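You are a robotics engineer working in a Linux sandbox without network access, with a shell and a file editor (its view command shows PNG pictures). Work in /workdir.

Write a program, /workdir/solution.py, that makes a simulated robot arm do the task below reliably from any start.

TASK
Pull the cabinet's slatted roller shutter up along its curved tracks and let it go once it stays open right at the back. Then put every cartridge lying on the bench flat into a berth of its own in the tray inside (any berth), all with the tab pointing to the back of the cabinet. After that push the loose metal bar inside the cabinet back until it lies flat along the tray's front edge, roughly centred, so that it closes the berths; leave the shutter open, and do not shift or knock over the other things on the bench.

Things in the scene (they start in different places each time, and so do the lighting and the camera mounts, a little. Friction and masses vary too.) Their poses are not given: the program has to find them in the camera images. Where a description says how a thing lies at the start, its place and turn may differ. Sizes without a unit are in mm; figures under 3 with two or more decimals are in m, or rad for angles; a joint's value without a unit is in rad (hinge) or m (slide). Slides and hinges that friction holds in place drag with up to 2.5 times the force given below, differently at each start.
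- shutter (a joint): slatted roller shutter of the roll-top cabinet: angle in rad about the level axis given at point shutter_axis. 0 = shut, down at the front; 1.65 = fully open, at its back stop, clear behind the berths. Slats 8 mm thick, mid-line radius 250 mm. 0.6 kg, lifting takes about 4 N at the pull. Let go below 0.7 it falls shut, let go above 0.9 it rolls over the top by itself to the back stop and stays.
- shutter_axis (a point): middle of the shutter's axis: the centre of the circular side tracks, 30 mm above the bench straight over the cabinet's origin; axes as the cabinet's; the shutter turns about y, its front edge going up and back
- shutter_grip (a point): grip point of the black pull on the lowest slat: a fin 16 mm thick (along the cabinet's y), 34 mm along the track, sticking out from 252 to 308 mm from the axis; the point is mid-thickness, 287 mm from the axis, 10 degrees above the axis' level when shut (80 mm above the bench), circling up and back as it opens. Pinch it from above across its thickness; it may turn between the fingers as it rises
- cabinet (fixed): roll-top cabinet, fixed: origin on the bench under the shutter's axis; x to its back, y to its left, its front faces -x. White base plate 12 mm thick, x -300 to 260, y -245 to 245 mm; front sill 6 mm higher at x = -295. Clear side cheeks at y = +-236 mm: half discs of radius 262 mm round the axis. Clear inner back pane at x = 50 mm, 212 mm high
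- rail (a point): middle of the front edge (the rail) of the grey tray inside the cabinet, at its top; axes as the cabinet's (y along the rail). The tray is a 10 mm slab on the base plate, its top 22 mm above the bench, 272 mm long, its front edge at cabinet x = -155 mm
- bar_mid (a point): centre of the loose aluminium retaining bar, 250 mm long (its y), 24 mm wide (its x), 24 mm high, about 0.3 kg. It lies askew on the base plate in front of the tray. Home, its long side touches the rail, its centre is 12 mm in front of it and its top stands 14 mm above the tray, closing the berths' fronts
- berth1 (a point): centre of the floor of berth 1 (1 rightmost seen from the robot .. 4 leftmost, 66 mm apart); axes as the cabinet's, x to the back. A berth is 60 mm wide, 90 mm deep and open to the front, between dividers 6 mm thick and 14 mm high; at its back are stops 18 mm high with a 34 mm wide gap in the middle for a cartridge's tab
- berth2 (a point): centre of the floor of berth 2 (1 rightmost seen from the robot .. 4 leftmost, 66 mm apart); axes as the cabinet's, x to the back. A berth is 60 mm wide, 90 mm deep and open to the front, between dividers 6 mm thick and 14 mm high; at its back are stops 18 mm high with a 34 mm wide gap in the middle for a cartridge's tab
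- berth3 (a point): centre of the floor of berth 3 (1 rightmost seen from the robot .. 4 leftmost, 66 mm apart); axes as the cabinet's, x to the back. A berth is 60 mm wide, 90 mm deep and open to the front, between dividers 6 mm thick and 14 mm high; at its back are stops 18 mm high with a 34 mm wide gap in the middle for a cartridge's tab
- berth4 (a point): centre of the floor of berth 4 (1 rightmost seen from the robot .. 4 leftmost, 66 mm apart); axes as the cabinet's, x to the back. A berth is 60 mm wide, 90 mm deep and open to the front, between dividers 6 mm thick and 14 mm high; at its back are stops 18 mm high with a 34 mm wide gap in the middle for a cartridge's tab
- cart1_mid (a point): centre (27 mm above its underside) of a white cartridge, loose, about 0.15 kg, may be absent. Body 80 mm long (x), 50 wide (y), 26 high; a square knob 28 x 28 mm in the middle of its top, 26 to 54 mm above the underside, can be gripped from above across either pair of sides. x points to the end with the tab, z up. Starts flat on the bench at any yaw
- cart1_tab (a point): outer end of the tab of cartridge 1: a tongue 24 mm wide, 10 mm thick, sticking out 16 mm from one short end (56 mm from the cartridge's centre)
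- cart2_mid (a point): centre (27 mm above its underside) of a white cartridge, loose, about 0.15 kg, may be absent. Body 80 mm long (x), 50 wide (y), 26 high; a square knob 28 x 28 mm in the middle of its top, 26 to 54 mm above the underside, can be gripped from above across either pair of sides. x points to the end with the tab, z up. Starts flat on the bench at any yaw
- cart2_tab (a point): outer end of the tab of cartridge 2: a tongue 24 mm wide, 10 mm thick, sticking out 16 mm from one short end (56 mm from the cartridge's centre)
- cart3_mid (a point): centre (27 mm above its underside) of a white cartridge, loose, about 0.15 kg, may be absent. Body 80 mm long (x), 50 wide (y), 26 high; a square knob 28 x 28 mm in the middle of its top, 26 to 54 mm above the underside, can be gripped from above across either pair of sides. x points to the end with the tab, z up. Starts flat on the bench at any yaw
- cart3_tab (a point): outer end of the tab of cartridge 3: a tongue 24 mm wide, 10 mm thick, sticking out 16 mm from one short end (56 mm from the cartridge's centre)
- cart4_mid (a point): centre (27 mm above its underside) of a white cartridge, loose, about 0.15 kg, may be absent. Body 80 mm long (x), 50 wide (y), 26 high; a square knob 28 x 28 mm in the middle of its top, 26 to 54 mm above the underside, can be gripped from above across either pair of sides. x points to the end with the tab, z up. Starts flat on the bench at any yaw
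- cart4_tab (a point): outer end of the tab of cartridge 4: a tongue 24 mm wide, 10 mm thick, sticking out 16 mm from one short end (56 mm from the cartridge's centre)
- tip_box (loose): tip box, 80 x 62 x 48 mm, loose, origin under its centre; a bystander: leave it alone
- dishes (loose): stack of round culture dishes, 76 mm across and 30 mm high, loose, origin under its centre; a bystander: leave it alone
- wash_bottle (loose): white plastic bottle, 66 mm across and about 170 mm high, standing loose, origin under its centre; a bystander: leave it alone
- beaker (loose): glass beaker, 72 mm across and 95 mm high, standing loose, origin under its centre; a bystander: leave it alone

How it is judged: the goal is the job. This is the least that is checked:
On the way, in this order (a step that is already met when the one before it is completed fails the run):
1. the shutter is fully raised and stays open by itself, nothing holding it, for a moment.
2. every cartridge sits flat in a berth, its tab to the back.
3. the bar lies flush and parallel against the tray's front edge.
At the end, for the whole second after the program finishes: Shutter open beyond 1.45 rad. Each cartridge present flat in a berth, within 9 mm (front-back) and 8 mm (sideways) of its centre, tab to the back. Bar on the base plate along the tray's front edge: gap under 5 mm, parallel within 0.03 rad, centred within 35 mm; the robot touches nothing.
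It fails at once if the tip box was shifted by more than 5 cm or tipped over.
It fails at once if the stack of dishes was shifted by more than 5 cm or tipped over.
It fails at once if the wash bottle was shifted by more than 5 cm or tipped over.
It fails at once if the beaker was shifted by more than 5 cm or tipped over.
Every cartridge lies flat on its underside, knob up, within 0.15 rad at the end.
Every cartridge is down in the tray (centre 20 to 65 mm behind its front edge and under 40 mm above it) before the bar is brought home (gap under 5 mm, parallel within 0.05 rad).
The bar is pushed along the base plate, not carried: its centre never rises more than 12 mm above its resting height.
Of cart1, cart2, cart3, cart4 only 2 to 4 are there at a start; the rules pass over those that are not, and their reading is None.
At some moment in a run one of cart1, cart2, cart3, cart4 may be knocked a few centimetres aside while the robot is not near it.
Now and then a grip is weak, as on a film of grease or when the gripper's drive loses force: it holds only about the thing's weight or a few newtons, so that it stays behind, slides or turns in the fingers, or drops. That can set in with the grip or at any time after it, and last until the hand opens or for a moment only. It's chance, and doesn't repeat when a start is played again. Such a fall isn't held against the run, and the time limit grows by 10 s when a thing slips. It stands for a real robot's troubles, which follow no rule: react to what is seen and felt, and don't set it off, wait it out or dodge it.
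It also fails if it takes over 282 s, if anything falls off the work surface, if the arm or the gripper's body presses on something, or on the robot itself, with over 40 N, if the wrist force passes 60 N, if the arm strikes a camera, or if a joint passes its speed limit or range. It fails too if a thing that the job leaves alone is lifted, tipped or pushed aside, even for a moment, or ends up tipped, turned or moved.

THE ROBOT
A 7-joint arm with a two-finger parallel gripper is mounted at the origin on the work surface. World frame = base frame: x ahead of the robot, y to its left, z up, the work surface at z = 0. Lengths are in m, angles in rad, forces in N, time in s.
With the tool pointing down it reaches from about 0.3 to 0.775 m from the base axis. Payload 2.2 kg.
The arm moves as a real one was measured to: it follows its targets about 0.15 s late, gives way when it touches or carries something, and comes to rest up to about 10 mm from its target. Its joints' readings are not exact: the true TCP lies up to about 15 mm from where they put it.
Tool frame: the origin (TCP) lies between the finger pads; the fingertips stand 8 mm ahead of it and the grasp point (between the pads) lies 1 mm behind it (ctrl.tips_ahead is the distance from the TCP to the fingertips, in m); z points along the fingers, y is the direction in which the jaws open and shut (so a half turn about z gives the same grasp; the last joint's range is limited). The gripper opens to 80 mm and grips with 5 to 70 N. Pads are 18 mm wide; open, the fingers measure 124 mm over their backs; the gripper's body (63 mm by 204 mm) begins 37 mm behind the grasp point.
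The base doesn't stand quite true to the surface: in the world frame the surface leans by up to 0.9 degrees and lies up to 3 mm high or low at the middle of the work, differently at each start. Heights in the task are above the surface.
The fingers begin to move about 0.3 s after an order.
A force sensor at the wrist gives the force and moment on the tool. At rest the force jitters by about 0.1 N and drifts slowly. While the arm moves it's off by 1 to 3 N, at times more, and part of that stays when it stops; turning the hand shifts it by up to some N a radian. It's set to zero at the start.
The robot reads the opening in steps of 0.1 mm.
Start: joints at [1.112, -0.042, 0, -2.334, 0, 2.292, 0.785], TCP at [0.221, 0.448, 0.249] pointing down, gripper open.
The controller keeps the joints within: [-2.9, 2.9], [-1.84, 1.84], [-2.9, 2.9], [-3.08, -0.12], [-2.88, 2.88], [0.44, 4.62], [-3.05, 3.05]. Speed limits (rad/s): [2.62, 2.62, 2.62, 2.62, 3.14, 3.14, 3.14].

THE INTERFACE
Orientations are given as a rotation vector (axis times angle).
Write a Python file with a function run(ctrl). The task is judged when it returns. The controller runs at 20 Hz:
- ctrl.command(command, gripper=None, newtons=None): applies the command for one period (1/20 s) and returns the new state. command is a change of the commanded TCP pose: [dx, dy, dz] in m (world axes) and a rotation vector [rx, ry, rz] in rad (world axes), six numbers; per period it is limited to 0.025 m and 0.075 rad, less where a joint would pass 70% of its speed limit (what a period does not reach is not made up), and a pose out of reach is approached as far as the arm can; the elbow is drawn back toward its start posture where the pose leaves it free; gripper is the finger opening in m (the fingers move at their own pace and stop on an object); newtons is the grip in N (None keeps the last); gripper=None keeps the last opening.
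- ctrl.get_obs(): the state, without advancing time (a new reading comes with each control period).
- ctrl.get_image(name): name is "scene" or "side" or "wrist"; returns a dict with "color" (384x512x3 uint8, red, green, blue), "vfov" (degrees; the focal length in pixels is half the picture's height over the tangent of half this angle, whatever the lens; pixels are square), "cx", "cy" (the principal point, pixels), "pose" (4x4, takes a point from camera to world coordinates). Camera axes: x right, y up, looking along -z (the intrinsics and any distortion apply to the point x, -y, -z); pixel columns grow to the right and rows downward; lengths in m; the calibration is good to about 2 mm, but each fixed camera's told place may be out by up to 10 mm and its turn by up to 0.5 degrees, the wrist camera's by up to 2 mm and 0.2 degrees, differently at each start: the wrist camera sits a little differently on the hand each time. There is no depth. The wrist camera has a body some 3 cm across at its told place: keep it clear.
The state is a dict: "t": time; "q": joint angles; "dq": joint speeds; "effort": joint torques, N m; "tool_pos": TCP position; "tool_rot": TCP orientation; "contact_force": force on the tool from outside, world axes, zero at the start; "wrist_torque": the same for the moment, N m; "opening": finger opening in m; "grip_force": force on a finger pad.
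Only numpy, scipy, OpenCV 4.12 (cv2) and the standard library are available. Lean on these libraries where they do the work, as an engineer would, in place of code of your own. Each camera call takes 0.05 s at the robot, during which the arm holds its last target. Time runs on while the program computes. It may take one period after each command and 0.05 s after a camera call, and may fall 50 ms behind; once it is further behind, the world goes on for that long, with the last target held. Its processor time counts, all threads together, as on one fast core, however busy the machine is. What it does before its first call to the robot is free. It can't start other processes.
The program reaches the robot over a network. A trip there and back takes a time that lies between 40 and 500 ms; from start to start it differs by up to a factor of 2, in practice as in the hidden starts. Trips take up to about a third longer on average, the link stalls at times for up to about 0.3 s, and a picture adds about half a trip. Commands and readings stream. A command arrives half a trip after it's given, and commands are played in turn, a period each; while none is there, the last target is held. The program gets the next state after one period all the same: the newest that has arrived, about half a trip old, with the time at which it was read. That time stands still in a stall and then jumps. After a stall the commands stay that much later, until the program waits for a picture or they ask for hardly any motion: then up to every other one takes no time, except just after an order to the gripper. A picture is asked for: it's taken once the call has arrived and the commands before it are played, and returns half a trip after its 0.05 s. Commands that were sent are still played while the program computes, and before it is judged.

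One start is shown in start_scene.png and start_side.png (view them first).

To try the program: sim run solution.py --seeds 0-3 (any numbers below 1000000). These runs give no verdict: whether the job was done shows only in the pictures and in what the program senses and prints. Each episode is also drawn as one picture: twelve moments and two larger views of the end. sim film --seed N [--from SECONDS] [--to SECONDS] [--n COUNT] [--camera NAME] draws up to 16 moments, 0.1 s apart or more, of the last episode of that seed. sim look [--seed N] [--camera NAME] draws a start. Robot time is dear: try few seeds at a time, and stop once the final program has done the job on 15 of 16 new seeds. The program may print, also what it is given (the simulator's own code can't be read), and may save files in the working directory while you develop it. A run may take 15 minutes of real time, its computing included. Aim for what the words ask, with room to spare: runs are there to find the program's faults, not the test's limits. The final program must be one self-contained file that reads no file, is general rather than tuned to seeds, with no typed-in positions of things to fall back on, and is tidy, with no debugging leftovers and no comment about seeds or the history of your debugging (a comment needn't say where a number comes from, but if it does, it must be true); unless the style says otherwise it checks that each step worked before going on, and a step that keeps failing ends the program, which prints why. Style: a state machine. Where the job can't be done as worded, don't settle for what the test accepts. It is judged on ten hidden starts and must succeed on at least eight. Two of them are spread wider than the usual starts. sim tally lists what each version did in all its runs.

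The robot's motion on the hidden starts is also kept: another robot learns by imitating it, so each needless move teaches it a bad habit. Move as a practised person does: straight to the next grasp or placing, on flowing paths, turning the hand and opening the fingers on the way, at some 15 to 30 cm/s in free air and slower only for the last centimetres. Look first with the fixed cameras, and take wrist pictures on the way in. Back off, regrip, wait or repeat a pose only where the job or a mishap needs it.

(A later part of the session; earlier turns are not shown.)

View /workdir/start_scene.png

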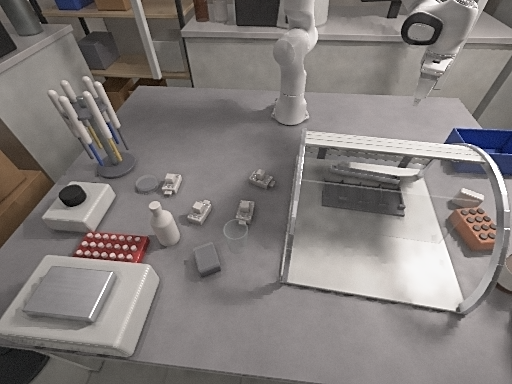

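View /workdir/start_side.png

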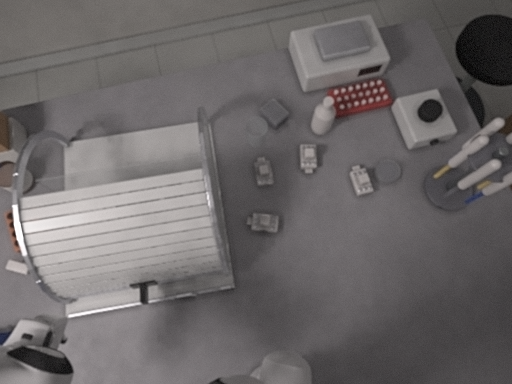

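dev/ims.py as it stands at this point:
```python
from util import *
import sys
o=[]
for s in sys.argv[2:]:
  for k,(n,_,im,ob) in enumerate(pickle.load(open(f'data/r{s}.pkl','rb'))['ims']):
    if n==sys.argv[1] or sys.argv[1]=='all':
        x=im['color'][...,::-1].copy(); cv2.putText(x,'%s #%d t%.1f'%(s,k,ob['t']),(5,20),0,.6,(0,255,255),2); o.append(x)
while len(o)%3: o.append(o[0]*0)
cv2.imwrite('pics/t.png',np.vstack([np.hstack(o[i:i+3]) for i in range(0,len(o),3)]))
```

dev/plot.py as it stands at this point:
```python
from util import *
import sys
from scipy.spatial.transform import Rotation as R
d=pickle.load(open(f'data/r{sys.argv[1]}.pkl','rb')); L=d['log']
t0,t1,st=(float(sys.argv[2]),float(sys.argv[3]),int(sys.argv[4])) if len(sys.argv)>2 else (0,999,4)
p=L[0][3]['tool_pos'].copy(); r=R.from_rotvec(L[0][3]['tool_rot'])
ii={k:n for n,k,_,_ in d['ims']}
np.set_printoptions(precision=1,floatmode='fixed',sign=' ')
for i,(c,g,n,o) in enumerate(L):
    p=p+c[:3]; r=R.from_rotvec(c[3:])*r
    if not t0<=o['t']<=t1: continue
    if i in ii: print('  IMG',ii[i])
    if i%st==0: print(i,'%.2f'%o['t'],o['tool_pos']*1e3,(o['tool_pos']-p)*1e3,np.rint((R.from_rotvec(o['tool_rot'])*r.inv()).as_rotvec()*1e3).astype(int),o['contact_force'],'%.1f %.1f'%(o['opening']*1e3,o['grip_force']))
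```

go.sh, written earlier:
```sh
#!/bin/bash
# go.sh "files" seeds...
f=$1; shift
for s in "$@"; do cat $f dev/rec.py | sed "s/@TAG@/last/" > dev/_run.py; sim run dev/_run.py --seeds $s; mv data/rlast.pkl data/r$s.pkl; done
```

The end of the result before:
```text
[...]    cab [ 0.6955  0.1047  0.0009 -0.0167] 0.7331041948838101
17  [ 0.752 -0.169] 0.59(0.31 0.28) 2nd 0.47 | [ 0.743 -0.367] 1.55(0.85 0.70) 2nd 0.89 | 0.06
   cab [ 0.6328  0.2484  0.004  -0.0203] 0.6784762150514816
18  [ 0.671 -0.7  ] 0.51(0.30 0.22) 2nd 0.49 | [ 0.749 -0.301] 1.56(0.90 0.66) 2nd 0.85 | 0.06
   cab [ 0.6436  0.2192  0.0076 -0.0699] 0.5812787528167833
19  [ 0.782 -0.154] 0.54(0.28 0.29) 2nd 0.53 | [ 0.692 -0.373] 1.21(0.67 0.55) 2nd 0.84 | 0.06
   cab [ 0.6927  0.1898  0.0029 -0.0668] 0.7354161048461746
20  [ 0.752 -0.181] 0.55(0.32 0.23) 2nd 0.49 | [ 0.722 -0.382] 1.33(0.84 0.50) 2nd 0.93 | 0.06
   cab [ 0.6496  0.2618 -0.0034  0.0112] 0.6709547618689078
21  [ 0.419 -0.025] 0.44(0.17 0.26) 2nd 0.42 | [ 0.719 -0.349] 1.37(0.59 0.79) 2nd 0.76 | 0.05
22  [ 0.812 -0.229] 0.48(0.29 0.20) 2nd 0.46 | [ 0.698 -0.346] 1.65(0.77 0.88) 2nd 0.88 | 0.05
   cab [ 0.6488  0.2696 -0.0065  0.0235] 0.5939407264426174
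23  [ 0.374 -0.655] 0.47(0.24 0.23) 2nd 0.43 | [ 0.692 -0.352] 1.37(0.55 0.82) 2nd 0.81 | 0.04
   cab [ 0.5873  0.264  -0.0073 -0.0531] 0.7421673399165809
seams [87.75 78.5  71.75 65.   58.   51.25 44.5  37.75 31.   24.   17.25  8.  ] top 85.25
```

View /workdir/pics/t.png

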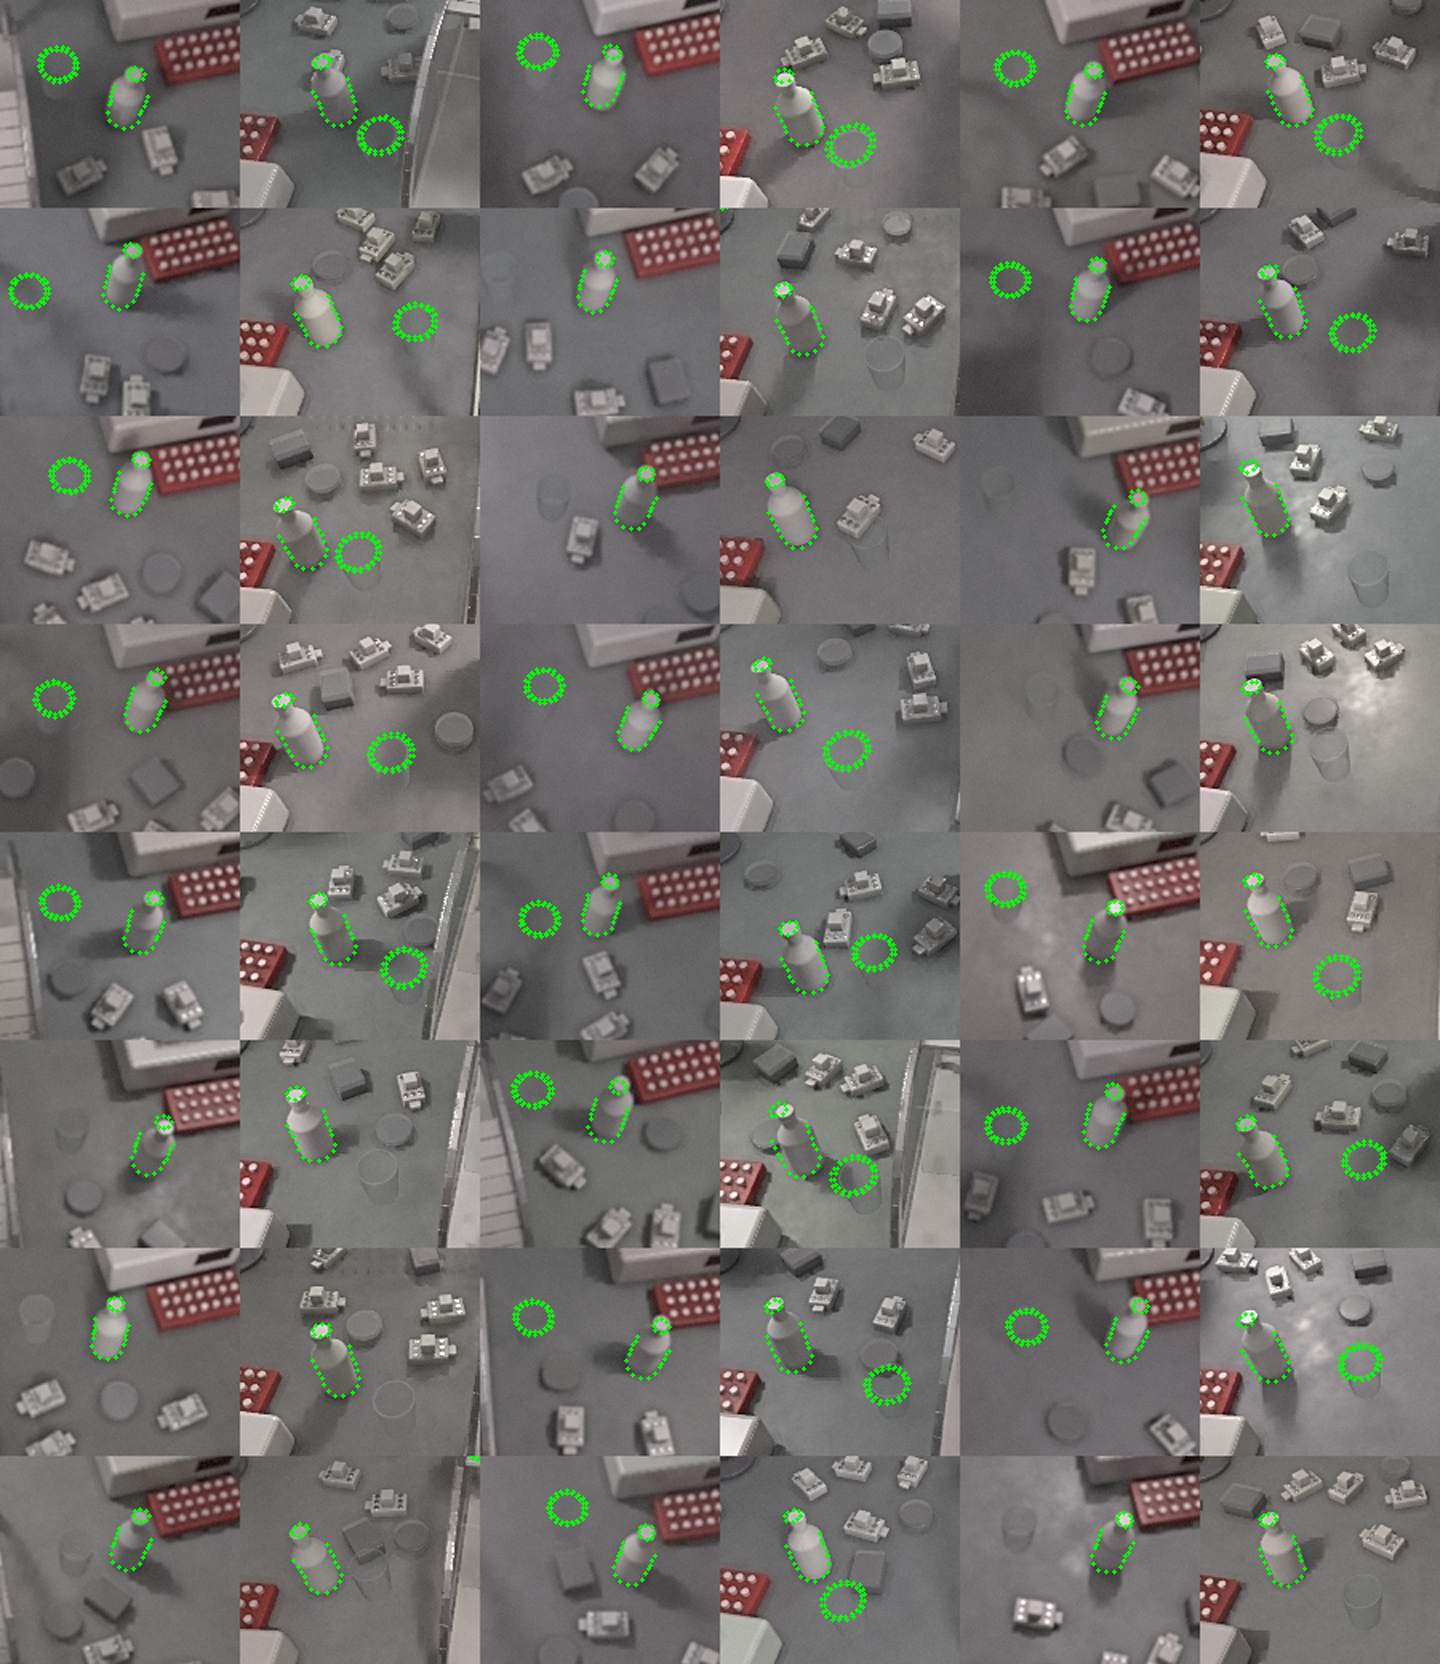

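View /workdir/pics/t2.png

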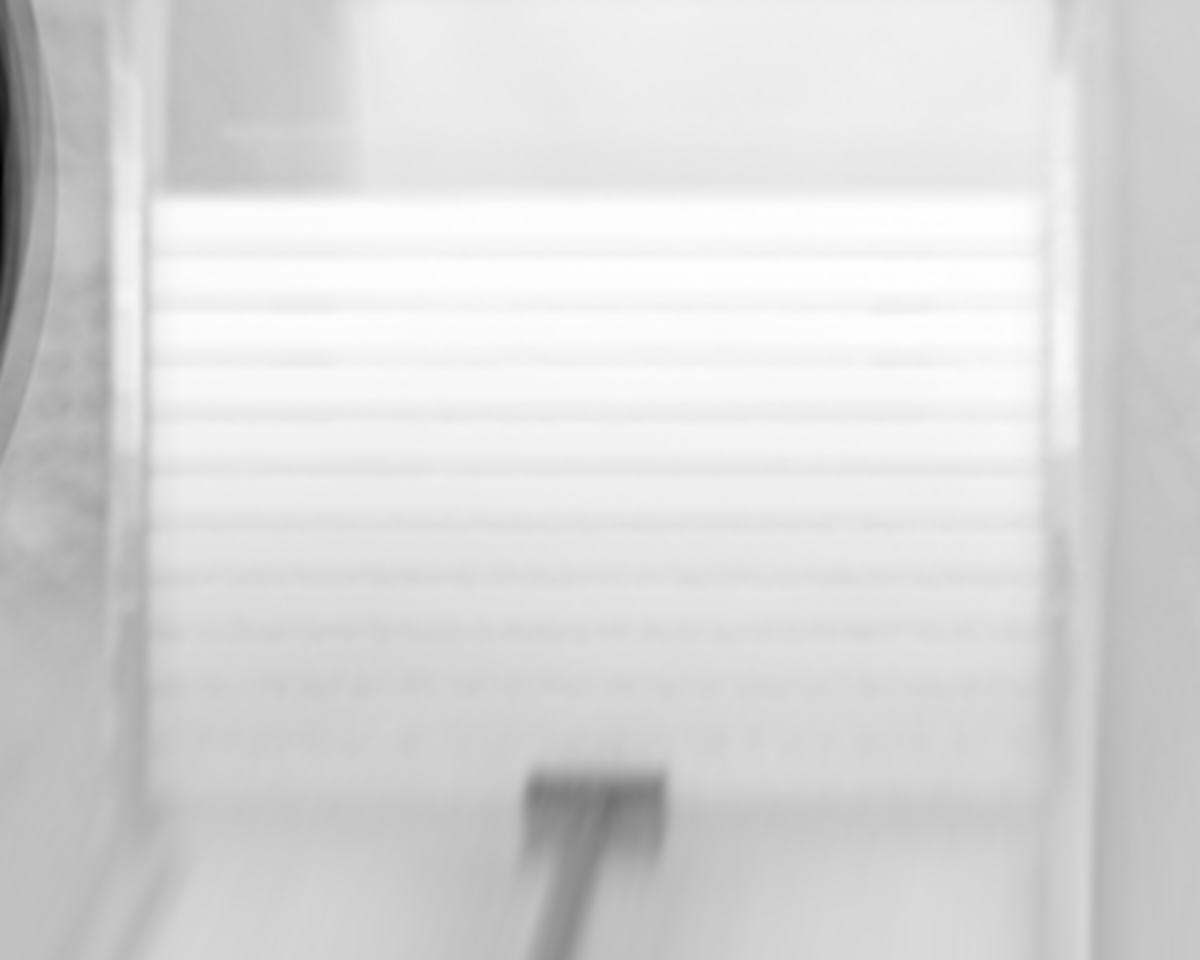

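```bash
cd /workdir; cat > dev/a_head.py <<'E'
"""Open the roll-top cabinet, berth the cartridges and push the retaining bar home.

A thing's pose is (x, y, z, yaw), z being the height of its underside. A hand pose is
(x, y, z, yaw, pitch): the TCP, the hand's turn about the vertical and its lean about the
jaw axis. Outlines are written in mm, everything else in m and rad.
"""
import itertools
import math
from collections import Counter, deque

import cv2
import numpy as np
from scipy.interpolate import BPoly, make_interp_spline
from scipy.ndimage import uniform_filter1d
from scipy.spatial.transform import Rotation

cv2.setNumThreads(1)

PERIOD = 0.05
UP = np.array([0.0, 0.0, 1.0])

AXIS_HEIGHT = 0.030
SLAT_RADIUS = 0.254
PULL_RADIUS = 0.289
PULL_ANGLE = math.radians(10)
PULL_WIDTH = 0.016
CHEEK_RADIUS = 0.265
CHEEK_Y = 0.236
PLATE_TOP = 0.012
TRAY_TOP = 0.022
RAIL_X = -0.155
BERTHS = np.array([[RAIL_X + 0.0445, y, TRAY_TOP] for y in (-0.099, -0.033, 0.033, 0.099)])
KNOB_WIDTH = 0.028
KNOB_GRIP_HEIGHT = 0.042
BAR_WIDTH = 0.024

JAWS_READY = 0.048
HOVER = 0.07


# ---------------------------------------------------------------- geometry

def wrap(angle, period=2 * np.pi):
    return (angle + period / 2) % period - period / 2


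def unit(vectors):
    return vectors / (np.linalg.norm(vectors, axis=-1, keepdims=True) + 1e-12)


def smoothstep(s):
    s = np.clip(s, 0, 1)
    return s * s * (3 - 2 * s)


def rot_z(yaw):
    c, s = math.cos(yaw), math.sin(yaw)
    return np.array([[c, -s, 0], [s, c, 0], [0, 0, 1]])


def to_world(pose, points):
    return np.asarray(points, float) @ rot_z(pose[3]).T + pose[:3]


def to_local(pose, points):
    return (np.asarray(points, float) - pose[:3]) @ rot_z(pose[3])


def hand_axes(hand):
    """Rotation matrices of one or many hand poses."""
    cy, sy, cp, sp = np.cos(hand[..., 3]), np.sin(hand[..., 3]), np.cos(hand[..., 4]), np.sin(hand[..., 4])
    entries = [cy * cp, sy, cy * sp, sy * cp, -cy, sy * sp, sp, 0 * sp, -cp]
    return np.stack(entries, axis=-1).reshape(*hand.shape[:-1], 3, 3)


def moved(hand, offset):
    return hand + np.append(offset, (0, 0))


def backed_off(hand, distance):
    return moved(hand, -distance * hand_axes(hand)[:, 2])


E
cat > dev/c_motion.py <<'E'
# ---------------------------------------------------------------- planning

# Spheres (x, y, z, radius) round the fingers, the gripper's body, the camera and the last link.
HAND_SPHERES = np.array(
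    [(0, y, -0.008, 0.015) for y in (-0.028, 0.028)]
    + [(x, y, -0.050, 0.013) for x in (-0.019, 0.019) for y in (-0.091, -0.03, 0.03, 0.091)]
    + [(0, y, -0.085, 0.033) for y in (-0.07, 0.07)]
    + [(0.08, 0.017, -0.084, 0.026), (0, 0.06, -0.13, 0.03)]
    + [(0, 0, z, 0.05) for z in (-0.12, -0.18, -0.24)])
SHOULDER = np.array([0, 0, 0.333])
UPPER_ARM, FOREARM = 0.3266, 0.3928
WRIST_REACH = 0.685


def wrist_centre(hands):
    """Where joints 5 and 6 meet."""
    along = hand_axes(hands)[..., 2]
    top = hands[..., :3] - 0.211 * along
    outward = top * (1, 1, 0)
    return top - 0.088 * unit(outward - along * (outward * along).sum(axis=-1, keepdims=True))


def arm_spheres(hands, loaded):
    """Centres and radii of spheres round the hand, its load, the wrist and the forearm."""
    axes = hand_axes(hands)
    spheres = np.vstack([HAND_SPHERES, (0, 0, 0.025, 0.056)]) if loaded else HAND_SPHERES
    wrist = wrist_centre(hands)
    back = SHOULDER - wrist
    span = np.linalg.norm(back, axis=-1, keepdims=True)
    bend = np.arccos(np.clip((span ** 2 + FOREARM ** 2 - UPPER_ARM ** 2) / (2 * span * FOREARM), -1, 1))
    back = back / span
    to_elbow = np.cos(bend) * back + np.sin(bend) * unit(UP - back * back[..., 2:])
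    left = unit(np.cross(hands[..., :3] - wrist, axes[..., 2]))
    links = [(0, 0, 0.06), (0.075, 0, 0.058), (0.09, 0.09, 0.035), (0.05, 0.18, 0.055)]
    centres = [hands[..., None, :3] + spheres[:, :3] @ axes.swapaxes(-1, -2)]
    centres += [(wrist + aside * left + along * to_elbow)[..., None, :] for aside, along, _ in links]
    return np.concatenate(centres, axis=-2), np.append(spheres[:, 3], [link[2] for link in links])


class Surroundings:
    """What the arm must keep away from, and paths that do so."""

    MARGIN = 0.035

    def __init__(self, cabinet, posts, equipment):
        self.cabinet = cabinet
        self.posts = np.array(posts)    # upright cylinders: x, y, radius, height
        self.equipment = equipment      # points on the outline of large things of unknown height

    def clearance(self, hands, loaded=False):
        centres, radii = arm_spheres(hands, loaded)
        x, y, z = np.moveaxis(to_local(self.cabinet, centres).astype(np.float32), -1, 0)

        def outside(a, b):
            return np.sqrt(np.maximum(a, 0) ** 2 + np.maximum(b, 0) ** 2) + np.minimum(np.maximum(a, b), 0)

        radial = np.sqrt(x * x + (z - AXIS_HEIGHT) ** 2) - CHEEK_RADIUS
        cheeks = outside(radial, np.abs(np.abs(y) - CHEEK_Y) - 0.01)
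        rear = outside(np.maximum(radial, 0.045 - x), np.abs(y) - CHEEK_Y)
        distance = np.minimum(cheeks, rear)
        for post in self.posts:
            px, py, _ = to_local(self.cabinet, (*post[:2], 0)).tolist()
            radius, height = post[2:].tolist()
            distance = np.minimum(distance, outside(np.sqrt((x - px) ** 2 + (y - py) ** 2) - radius, z - height))
        return (distance - radii).min(axis=-1)

    def strain(self, hands, loaded=False):
        """Cost of coming near an obstacle or the limits of reach, in metres of detour."""
        near = self.MARGIN - self.clearance(hands, loaded)
        cramped = 0.33 - np.linalg.norm(hands[..., :2], axis=-1)
        stretched = np.linalg.norm(wrist_centre(hands) - SHOULDER, axis=-1) - WRIST_REACH
        return 600 * sum(np.maximum(excess, 0) ** 2 for excess in (near, cramped, stretched))

    def crowding(self, hands):
        """Cost of reaching over the bench's large equipment."""
        centres, radii = arm_spheres(hands, False)
        distance = self.equipment.query(centres[..., :2])[0] - radii
        return 4 * np.maximum(0.05 - distance.min(axis=-1), 0)

    def route(self, start, goal, lift=0.0, loaded=False):
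        """The shortest clear curve to the goal, after withdrawing the hand by `lift`."""
        first = moved(start, lift * UP) if loaded else backed_off(start, lift)
        a, b = first[:3], goal[:3]
        size = min(1.0, np.linalg.norm(b - a) / 0.25)
        front = -rot_z(self.cabinet[3])[:, 0]

        def curves(bulges, count):
            s = np.linspace(0, 1, count)
            controls = np.broadcast_arrays(
                a, a + size * min(lift, 0.05) * UP,
                a + 0.2 * (b - a) + bulges[:, :1] * front + bulges[:, 1:2] * UP,
                b + 0.2 * (a - b) + bulges[:, 2:3] * front + bulges[:, 3:] * UP,
                b + size * 0.03 * UP, b)
            points = BPoly(np.array(controls)[:, None], [0, 1])(s).swapaxes(0, 1)
            turn = first[3:] + smoothstep((s[:, None] - 0.1) / 0.8) * (goal[3:] - first[3:])
            return np.concatenate([points, np.broadcast_to(turn, (len(bulges), count, 2))], axis=-1)

        best = np.full(4, 0.16)
        for step in (0.16, 0.08, 0.04):
            bulges = np.unique(np.maximum(best + step * np.array(list(itertools.product((-1, 0, 1), repeat=4))), 0), axis=0)
            paths = curves(bulges, 24)
            strain = self.strain(paths[:, 1:-1], loaded)
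            length = np.linalg.norm(np.diff(paths[..., :3], axis=1), axis=-1).sum(axis=1)
            best = bulges[(length + strain.max(axis=1) + 2 * strain.mean(axis=1)).argmin()]
        return np.vstack([np.linspace(start, first, 10, endpoint=False), curves(best[None], 80)[0]])


# ---------------------------------------------------------------- motion

POSE_SCALE = np.array([1, 1, 1, 0.2, 0.35])     # metres of travel that a unit of each pose entry counts for


def timed(path, speed, acceleration=0.7):
    """One hand pose a period along the path, from rest to rest, slowing for its bends."""
    length = np.append(0, np.cumsum(np.linalg.norm(np.diff(path, axis=0) * POSE_SCALE, axis=1) + 1e-7))
    curve = make_interp_spline(length, path, k=1)
    s, ds = np.linspace(0, length[-1], max(5, int(length[-1] / 0.008)), retstep=True)
    bend = np.linalg.norm(np.diff(curve(s)[:, :3], 2, axis=0), axis=1) / ds ** 2
    limit = np.pad(np.minimum(speed ** 2, 1.5 * acceleration / (bend + 1e-6)), 1)
    pace = np.sqrt((limit + 2 * acceleration * np.abs(s - s[:, None])).min(axis=1))
    time = np.append(0, np.cumsum(2 * ds / (pace[1:] + pace[:-1])))
    ticks = np.arange(0, time[-1] + 2 * PERIOD, PERIOD)
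    return uniform_filter1d(curve(np.interp(ticks, time, s)), 3, axis=0, mode="nearest")


class Arm:
    """Streams hand poses to the robot and trims out the error with which it follows them."""

    LAG = 6     # periods between giving a target and reading that the arm is there

    def __init__(self, ctrl):
        self.ctrl = ctrl
        self.obs = ctrl.get_obs()
        self.sent = np.array(self.obs["tool_pos"]), Rotation.from_rotvec(self.obs["tool_rot"])
        self.target = np.zeros(5)
        self.target = self.hand
        self.recent = deque([self.target] * (self.LAG + 3), maxlen=self.LAG + 3)
        self.trim = np.zeros(6)
        self.tare = np.zeros(3)
        self.order = {}

    @property
    def hand(self):
        axes = Rotation.from_rotvec(self.obs["tool_rot"]).as_matrix()
        yaw = self.target[3] + wrap(math.atan2(axes[0, 1], -axes[1, 1]) - self.target[3])
        return np.array([*self.obs["tool_pos"], yaw, math.asin(axes[2, 0])])

    @property
    def force(self):
        return self.obs["contact_force"] - self.tare

    def zero_force(self):
        self.tare = np.array(self.obs["contact_force"])

    def holds(self, width):
        return abs(self.obs["opening"] - width) < 0.005

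    def set_jaws(self, opening, newtons=None):
        """The order goes out with the next step."""
        self.order = {"gripper": opening, "newtons": newtons}

    def step(self, target=None, trim=1.0):
        """Command one period. `trim` weights, by axis, how much of the following error is taken out."""
        self.target = self.target if target is None else np.array(target)
        self.recent.append(self.target)
        position = self.target[:3] + self.trim[:3]
        rotation = Rotation.from_rotvec(self.trim[3:]) * Rotation.from_matrix(hand_axes(self.target))
        shift, turn = position - self.sent[0], (rotation * self.sent[1].inv()).as_rotvec()
        share = 1 / max(1, np.linalg.norm(shift) / 0.024, np.linalg.norm(turn) / 0.074)
        self.sent = self.sent[0] + share * shift, Rotation.from_rotvec(share * turn) * self.sent[1]
        before = self.obs["t"]
        self.obs = self.ctrl.command(share * np.append(shift, turn), **self.order)
        self.order = {}
        if self.obs["t"] > before:
            self.trim += 2.2 * PERIOD * np.multiply(trim, self.following_error())
            self.trim = np.clip(self.trim, -np.repeat([0.03, 0.12], 3), np.repeat([0.03, 0.12], 3))

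    def following_error(self):
        """The part of the pose error that an uncertain delay cannot explain."""
        position, rotation = self.obs["tool_pos"], Rotation.from_rotvec(self.obs["tool_rot"])
        past = np.array(self.recent)[:6]
        errors = np.hstack([past[:, :3] - position, (Rotation.from_matrix(hand_axes(past)) * rotation.inv()).as_rotvec()])
        speed = np.linalg.norm((past[-1] - past[0]) * POSE_SCALE) / (5 * PERIOD)
        return np.clip(0, errors.min(axis=0), errors.max(axis=0)) / (1 + (speed / 0.12) ** 2)

    def follow(self, path, speed=0.28, stop=None, trim=1.0):
        """Move along the path; False if `stop` ended the move early."""
        for target in timed(np.array(path), speed):
            self.step(target, trim)
            if stop and stop():
                return False
        return True

    def wait(self, done, seconds, trim=0.0):
        for _ in range(round(seconds / PERIOD)):
            if done():
                return True
            self.step(trim=trim)
        return done()

    def descend(self, goal, direction, gate, tolerance, max_force):
        """Close in on the goal along `direction`, lining up on the way. The last `gate` metres are
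        entered once the hand is within `tolerance` of the line. False if something is in the way."""
        left = float((goal[:3] - self.target[:3]) @ direction)
        aside = self.target - moved(goal, -left * direction)
        blend = max(0.3, math.sqrt(np.linalg.norm(aside * POSE_SCALE) / 0.08))
        speed, lined_up = 0.0, False
        for tick in itertools.count(1):
            time = tick * PERIOD
            error = (goal - self.hand) * (1, 1, 1, 0.05, 0.04)
            error[:3] -= (error[:3] @ direction) * direction
            lined_up = lined_up or time > blend + 2 or (time > 0.3 and np.linalg.norm(error) < tolerance)
            room = max(left if lined_up else left - gate, 0)
            speed = min(speed + 0.6 * PERIOD, 0.13, math.sqrt(0.3 * room), room / PERIOD)
            left -= speed * PERIOD
            self.step(moved(goal, -left * direction) + aside * (1 - smoothstep(time / blend)))
            if -self.force @ direction > max_force:
                return False
            if left < 1e-5 and time >= blend:
                return True

    def look(self, camera):
        image = self.ctrl.get_image(camera)
        self.obs = self.ctrl.get_obs()
        self.recent.extend([self.target] * 4)
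        return View(image)


E
cat > dev/probe2.py <<'E'
def run(ctrl):
    arm=Arm(ctrl); v=arm.look('side')
    c=v.candidates(CABINET,(0.45,-0.45),(0.95,0.5),0,np.arange(-.45,.451,.025),0.005)
    cab,q=v.fit(CABINET,c[0][0],(3,2,2),1e-4)
    def ph(a): return np.array([*to_world(cab,[-PULL_RADIUS*math.cos(a+PULL_ANGLE),0,.03+PULL_RADIUS*math.sin(a+PULL_ANGLE)]),cab[3]+np.pi,-.2-.15*a])
    S=Surroundings(cab,[],None)
    arm.set_jaws(JAWS_READY); arm.follow([arm.target,backed_off(ph(0),.075)])
    v=arm.look('wrist')
    PULL=Outline([(-298,-8,-260,-8,96,8,-1),(-260,8,-298,8,96,8,-1),(-247,-33,-247,33,90,10,-1),(-300,200,-300,50,12,5,1),(-300,-50,-300,-200,12,5,1)])
    def about(O):
        O.points[:,0]+=.28; return O
    PULL=about(PULL); p0=to_world(cab,[-.28,0,0])
    c=v.candidates(PULL,p0[:2]-.035,p0[:2]+.035,0,[cab[3]],0.002); p,q=v.fit(PULL,c[0][0],z_sigma=1e-4); print(p0,cab,c,p,q)
    p[3]=cab[3]; cab[:3]=to_world(p,[.28,0,0])
    arm.zero_force(); print(arm.descend(ph(0),hand_axes(ph(0))[:,2],.035,.006,12))
    arm.set_jaws(0,25); arm.step(); arm.look('wrist'); print(arm.wait(lambda:arm.obs['grip_force']>10,1.5))
    for a0,a1 in ((0,.8),(.8,1.58)):
        print(arm.follow([ph(a) for a in np.linspace(a0,a1,40)],.18,stop=lambda:np.linalg.norm(arm.force)>30,trim=0)); arm.wait(lambda:0,.3); arm.look('scene')
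    arm.set_jaws(JAWS_READY); arm.wait(lambda:arm.obs['opening']>.03,1)
    arm.follow(S.route(arm.target,np.array([*to_world(cab,[-.13,0,.24]),cab[3]+np.pi,0]),.04)); arm.wait(lambda:0,.3); arm.look('wrist'); arm.look('scene')
    for x,y,z,w in ((-.11,.033,.135,np.pi),(-.25,0,.11,np.pi),(-.11,-.033,.135,np.pi/2),(-.11,-.033,.135,0),(-.13,0,.24,0)):
        arm.follow([arm.target,np.array([*to_world(cab,[x,y,z]),cab[3]+w,0])]); arm.wait(lambda:0,.2); arm.look('wrist')
    arm.look('side'); print('cab',cab.tolist())
E
sed -n '/^class Outline/,$p' dev/vis.py > dev/b_old.py
dev/go.sh "dev/a_head.py dev/b_old.py dev/c_motion.py dev/probe2.py" 3; python3 dev/ims.py all 3; python3 dev/plot.py 3 1.5 14 3
```

View /workdir/pics/t.png

```text
seed 3: ran (22.42 s, 0.05 s of it while the program computed)
  peaks (forces smoothed over 0.04 s; joint_speed as a share of its limit): {'wrist_N': 15.56, 'joint_speed': 0.43}
  printed:
    [4.12887837e-01 1.91968393e-01 2.90931361e-07] [6.92871406e-01 1.95001767e-01 2.90931361e-07 1.08336901e-02] [(array([0.41988784, 0.18496839, 0.        , 0.01083369]), 0.7411710619926453)] [ 4.16792011e-01  1.83621008e-01 -2.60346705e-07  4.81514616e-03] 0.46061772872148554
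    True
    True
    True
    True
    cab [0.6967755793951738, 0.18665438165428105, -2.6034670506325376e-07, 0.010833690074756933]
seed 3 drawn, picture: /workdir/pics/film_27_3.png
1 run
27 1.59 [ 304.2  328.5  199.4] [-22.6  37.9   9.0] [   2   38 -365] [-0.9 -1.7  1.7] 48.0 0.0
30 1.75 [ 318.9  306.7  191.2] [-21.7  36.5   8.4] [   0   42 -357] [ 0.7 -0.9  0.9] 48.0 0.0
33 1.89 [ 332.0  287.1  183.9] [-22.4  37.4   8.7] [  -1   46 -367] [ 0.7 -0.9 -2.7] 48.0 0.0
36 2.04 [ 345.8  266.1  176.4] [-22.4  36.9   8.8] [  -4   49 -368] [-2.2 -0.5  0.4] 48.0 0.0
39 2.19 [ 359.0  244.9  169.9] [-22.1  34.8   9.4] [  -5   50 -358] [-0.7  0.6 -1.5] 48.0 0.0
42 2.34 [ 371.4  223.5  164.5] [-18.1  26.0   8.7] [  -5   46 -296] [ 0.5  0.7 -0.9] 48.0 0.0
45 2.48 [ 381.3  205.4  160.6] [-11.5  12.8   6.6] [  -3   37 -196] [-0.6 -1.2 -0.4] 48.0 0.0
  IMG wrist
48 2.86 [ 391.3  190.7  155.0] [-2.6 -0.6  2.7] [-10  16 -30] [-0.0 -0.5 -0.3] 48.0 0.0
51 3.01 [ 391.3  191.3  155.0] [-7.7  4.5 14.8] [-13  18 -26] [-0.5 -0.2 -0.3] 48.0 0.0
54 3.17 [ 392.2  189.5  152.2] [-11.2   5.8  24.1] [-15  18 -26] [-0.8  0.7  0.2] 48.0 0.0
57 3.32 [ 395.9  183.0  141.0] [-9.7 -0.8 23.3] [-17  16 -23] [ 0.7 -1.3  0.3] 48.0 0.0
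60 3.47 [ 397.9  180.2  127.9] [-10.9  -4.1  24.9] [-16  16 -18] [-0.8 -0.4 -0.5] 48.0 0.0
63 3.60 [ 399.0  181.1  118.0] [-12.8  -3.8  26.3] [-14  15 -14] [-1.1  0.1  0.4] 48.0 0.0
66 3.75 [ 401.5  181.8  105.4] [-12.7  -3.7  21.5] [-13  15 -11] [-0.7  0.1  0.1] 48.0 0.0
69 3.92 [ 405.4  182.5   92.3] [-10.4  -3.3  12.6] [-14  15 -10] [ 0.3  0.5  0.4] 48.0 0.0
  IMG wrist
72 4.27 [ 411.4  184.3   80.8] [-5.2 -1.7  1.3] [-14  14 -10] [ 0.2  0.1 -0.4] 48.0 0.0
75 4.42 [ 412.0  184.6   81.0] [-4.6 -1.4  1.5] [-14  13 -10] [-0.6 -0.0 -0.1] 45.8 0.0
78 4.57 [ 412.1  188.6   81.4] [-4.6  2.6  1.9] [-9 10 -4] [ 0.9  7.4 -4.0] 33.2 3.4
81 4.72 [ 412.1  195.9   81.4] [-4.5  9.8  1.8] [-2  6  5] [ 0.4 13.5 -4.5] 18.3 6.3
84 4.87 [ 412.1  197.1   81.2] [-5.0 11.1 -1.0] [ 0  7  4] [-6.4  8.5  4.9] 15.9 25.0
87 5.03 [ 412.1  197.1   81.2] [ -7.4  11.1 -12.6] [  0  13   4] [-6.9  8.8  4.9] 15.9 25.0
90 5.17 [ 412.3  197.2   81.4] [-13.8  11.1 -36.0] [  0  26   4] [-4.9  9.7 -4.1] 15.9 25.0
93 5.32 [ 413.2  197.4   84.9] [-22.2  11.1 -57.3] [  1  37   3] [-12.0   6.0  -5.1] 15.9 25.0
96 5.47 [ 417.2  197.1  102.9] [-29.6  10.8 -63.3] [ 1 45 -1] [-14.0   5.9  -5.7] 15.9 25.0
99 5.62 [ 426.6  196.7  132.9] [-33.8  10.2 -56.1] [ 5 42 -4] [-10.8   4.4  -2.9] 16.0 25.0
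102 5.78 [ 440.4  196.3  164.1] [-35.7   9.6 -46.3] [ 8 34 -5] [-9.3  3.9 -1.3] 16.0 25.0
105 5.92 [ 454.8  195.9  188.8] [-38.9   9.0 -41.5] [ 7 28 -4] [-12.2   6.6  -0.1] 16.0 25.0
108 6.06 [ 469.3  195.6  209.1] [-43.7   8.6 -39.4] [ 8 26 -4] [-11.2   4.0   1.6] 16.0 25.0
111 6.21 [ 488.0  195.3  230.9] [-42.4   8.1 -31.5] [10 19 -5] [-8.3  4.9  1.3] 16.0 25.0
114 6.38 [ 510.2  195.1  252.3] [-27.6   7.8 -15.4] [13  2 -5] [-2.3  8.3 -4.4] 16.1 25.0
117 6.52 [ 524.6  195.0  263.9] [-14.4   7.6  -4.6] [12 -7 -6] [-3.6  6.2 -0.8] 16.1 25.0
120 6.67 [ 531.3  194.9  268.7] [-7.7  7.6  0.3] [10 -9 -6] [-3.3  6.3  1.2] 16.1 25.0
  IMG scene
123 7.03 [ 532.0  194.9  269.3] [-7.6  7.6  0.3] [ 9 -8 -6] [-4.3  5.4  1.7] 16.1 25.0
126 7.17 [ 532.1  194.9  269.3] [-14.6   7.5  -4.2] [ 9 -4 -6] [-4.3  5.3  1.9] 16.1 25.0
129 7.32 [ 533.0  194.9  270.0] [-31.9   7.3 -14.1] [ 9  7 -6] [-4.2  5.7 -0.6] 16.1 25.0
132 7.47 [ 540.5  194.9  275.1] [-48.2   7.0 -20.3] [ 9 14 -5] [-3.0  7.2 -1.3] 16.1 25.0
135 7.62 [ 553.0  194.8  282.9] [-60.6   6.6 -21.8] [ 9 18 -5] [-3.0  6.9 -2.3] 16.1 25.0
138 7.78 [ 572.1  194.7  293.1] [-67.2   6.3 -18.5] [10 18 -6] [-3.6  5.2 -2.6] 16.1 25.0
141 7.92 [ 596.8  194.7  303.7] [-68.6   6.0 -12.4] [10 17 -6] [-3.5  6.9 -0.0] 16.1 25.0
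144 8.07 [ 622.4  194.7  311.9] [-69.6   5.7  -6.2] [ 9 15 -7] [-1.4  6.3  0.3] 16.1 25.0
147 8.22 [ 648.1  194.8  317.6] [-70.3   5.5  -0.2] [ 8 15 -7] [-2.7  6.9  0.8] 16.1 25.0
150 8.38 [ 674.3  194.9  320.8] [-67.4   5.4   5.3] [ 7 12 -8] [-1.7  5.6  2.4] 16.1 25.0
153 8.53 [ 700.6  195.1  321.6] [-51.4   5.5   7.7] [ 5  3 -8] [-0.2  6.3  1.8] 16.1 25.0
156 8.67 [ 724.5  195.4  320.1] [-29.5   5.7   6.6] [ 5 -9 -8] [ 0.1  6.7  3.8] 16.1 25.0
159 8.83 [ 744.4  195.6  317.3] [-9.7  6.0  3.9] [  3 -21  -9] [ 1.0  6.5  3.4] 16.1 25.0
  IMG scene
162 9.26 [ 752.0  195.7  315.9] [-2.1  6.1  2.4] [  2 -19  -9] [ 2.0  5.2  1.5] 16.1 25.0
165 9.39 [ 752.0  195.7  315.9] [-2.1  6.1  2.4] [  2 -19  -9] [ 2.0  5.0  1.3] 16.1 25.0
168 9.55 [ 752.0  195.7  315.9] [-2.1  6.1  2.4] [  3 -19  -9] [ 1.7  4.9  1.7] 16.1 25.1
171 9.70 [ 751.9  193.0  314.8] [-2.2  3.4  1.3] [  1 -14 -12] [-0.9  0.2  0.0] 22.2 0.4
174 9.85 [ 752.7  188.6  313.8] [-1.0 -1.1 -0.5] [  0 -11 -17] [-0.1 -0.7 -0.2] 36.7 0.0
177 10.00 [ 752.4  189.6  313.6] [ 3.3  0.5 -8.4] [  5 -19 -16] [-0.5 -0.1 -0.6] 47.2 0.0
180 10.16 [ 752.1  190.5  313.8] [ 13.0   2.4 -27.8] [ 10 -26 -16] [-0.4 -0.1 -1.0] 48.0 0.0
183 10.31 [ 751.6  191.0  321.1] [ 22.3   3.8 -35.6] [ 14 -33 -17] [-0.9 -1.0 -1.3] 48.0 0.0
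186 10.44 [ 746.2  191.0  340.5] [33.5  4.6 -8.3] [ 18 -65 -17] [-1.9 -1.0 -1.9] 48.0 0.0
189 10.61 [ 733.2  190.1  358.5] [ 44.0   4.6  26.8] [  21 -109  -18] [-0.3 -1.2  1.4] 48.0 0.0
192 10.76 [ 715.5  189.2  343.2] [ 52.0   4.4  30.6] [  15 -134  -16] [-0.0  0.4 -1.6] 48.0 0.0
195 10.90 [ 695.0  188.4  320.2] [ 57.6   4.1  25.7] [   2 -147  -11] [-1.1 -0.7 -1.2] 48.0 0.0
198 11.05 [ 669.8  187.3  300.9] [ 58.7   3.3  23.5] [ -10 -152   -6] [-0.7  0.2  0.1] 48.0 0.0
201 11.20 [ 642.4  186.6  284.5] [ 56.0   2.9  22.6] [ -14 -142   -8] [ 0.0  1.7  0.1] 48.0 0.0
204 11.35 [ 620.0  186.2  271.3] [ 49.2   2.7  22.8] [ -17 -111  -10] [-0.1  0.4  0.5] 48.0 0.0
207 11.50 [ 599.3  185.5  258.8] [ 31.4   2.0  18.2] [-20 -52 -11] [-0.6 -0.0 -0.3] 48.0 0.0
210 11.65 [ 580.9  185.3  244.4] [ 13.2   1.8   4.8] [-24  -9  -9] [ 0.1 -1.2 -1.2] 48.0 0.0
213 11.80 [ 571.8  184.1  236.2] [ 4.2  0.6 -3.4] [-28  11  -9] [-1.4  0.1 -1.2] 48.0 0.0
  IMG scene
216 12.43 [ 570.7  183.7  236.2] [ 2.9 -0.1 -2.5] [-25  13 -10] [-0.3 -0.1 -0.4] 48.0 0.0
219 12.58 [ 570.7  183.7  236.2] [ 2.6 -3.2  4.3] [-33  22  -9] [-0.3 -0.2 -0.4] 48.0 0.0
222 12.73 [ 569.8  184.4  234.9] [-1.2 -9.7 23.9] [-39  31  -8] [ 0.1  0.1 -0.1] 48.0 0.0
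225 12.88 [ 567.4  187.6  228.1] [ -9.8 -17.3  51.0] [-36  31  -5] [ 0.3 -0.3  0.4] 48.0 0.0
228 12.99 [ 566.2  192.2  214.6] [-16.1 -21.2  64.2] [-30  27   0] [-0.1  0.0  1.5] 48.0 0.0
231 13.18 [ 569.6  203.8  169.7] [-15.1 -13.2  30.7] [-21  21  12] [-0.6  0.4 -1.8] 48.0 0.0
234 13.34 [ 575.1  210.5  140.7] [-10.7  -7.3   4.4] [-17  18  20] [-0.9 -0.2  0.1] 48.0 0.0
237 13.48 [ 579.9  213.3  134.7] [-5.9 -4.5 -1.6] [-15  15  19] [ 0.3 -0.1 -0.7] 48.0 0.0
  IMG wrist
240 13.87 [ 582.7  214.4  136.9] [ 1.3 -3.0  2.0] [-11   8  22] [-0.4 -0.1 -0.2] 48.0 0.0
```

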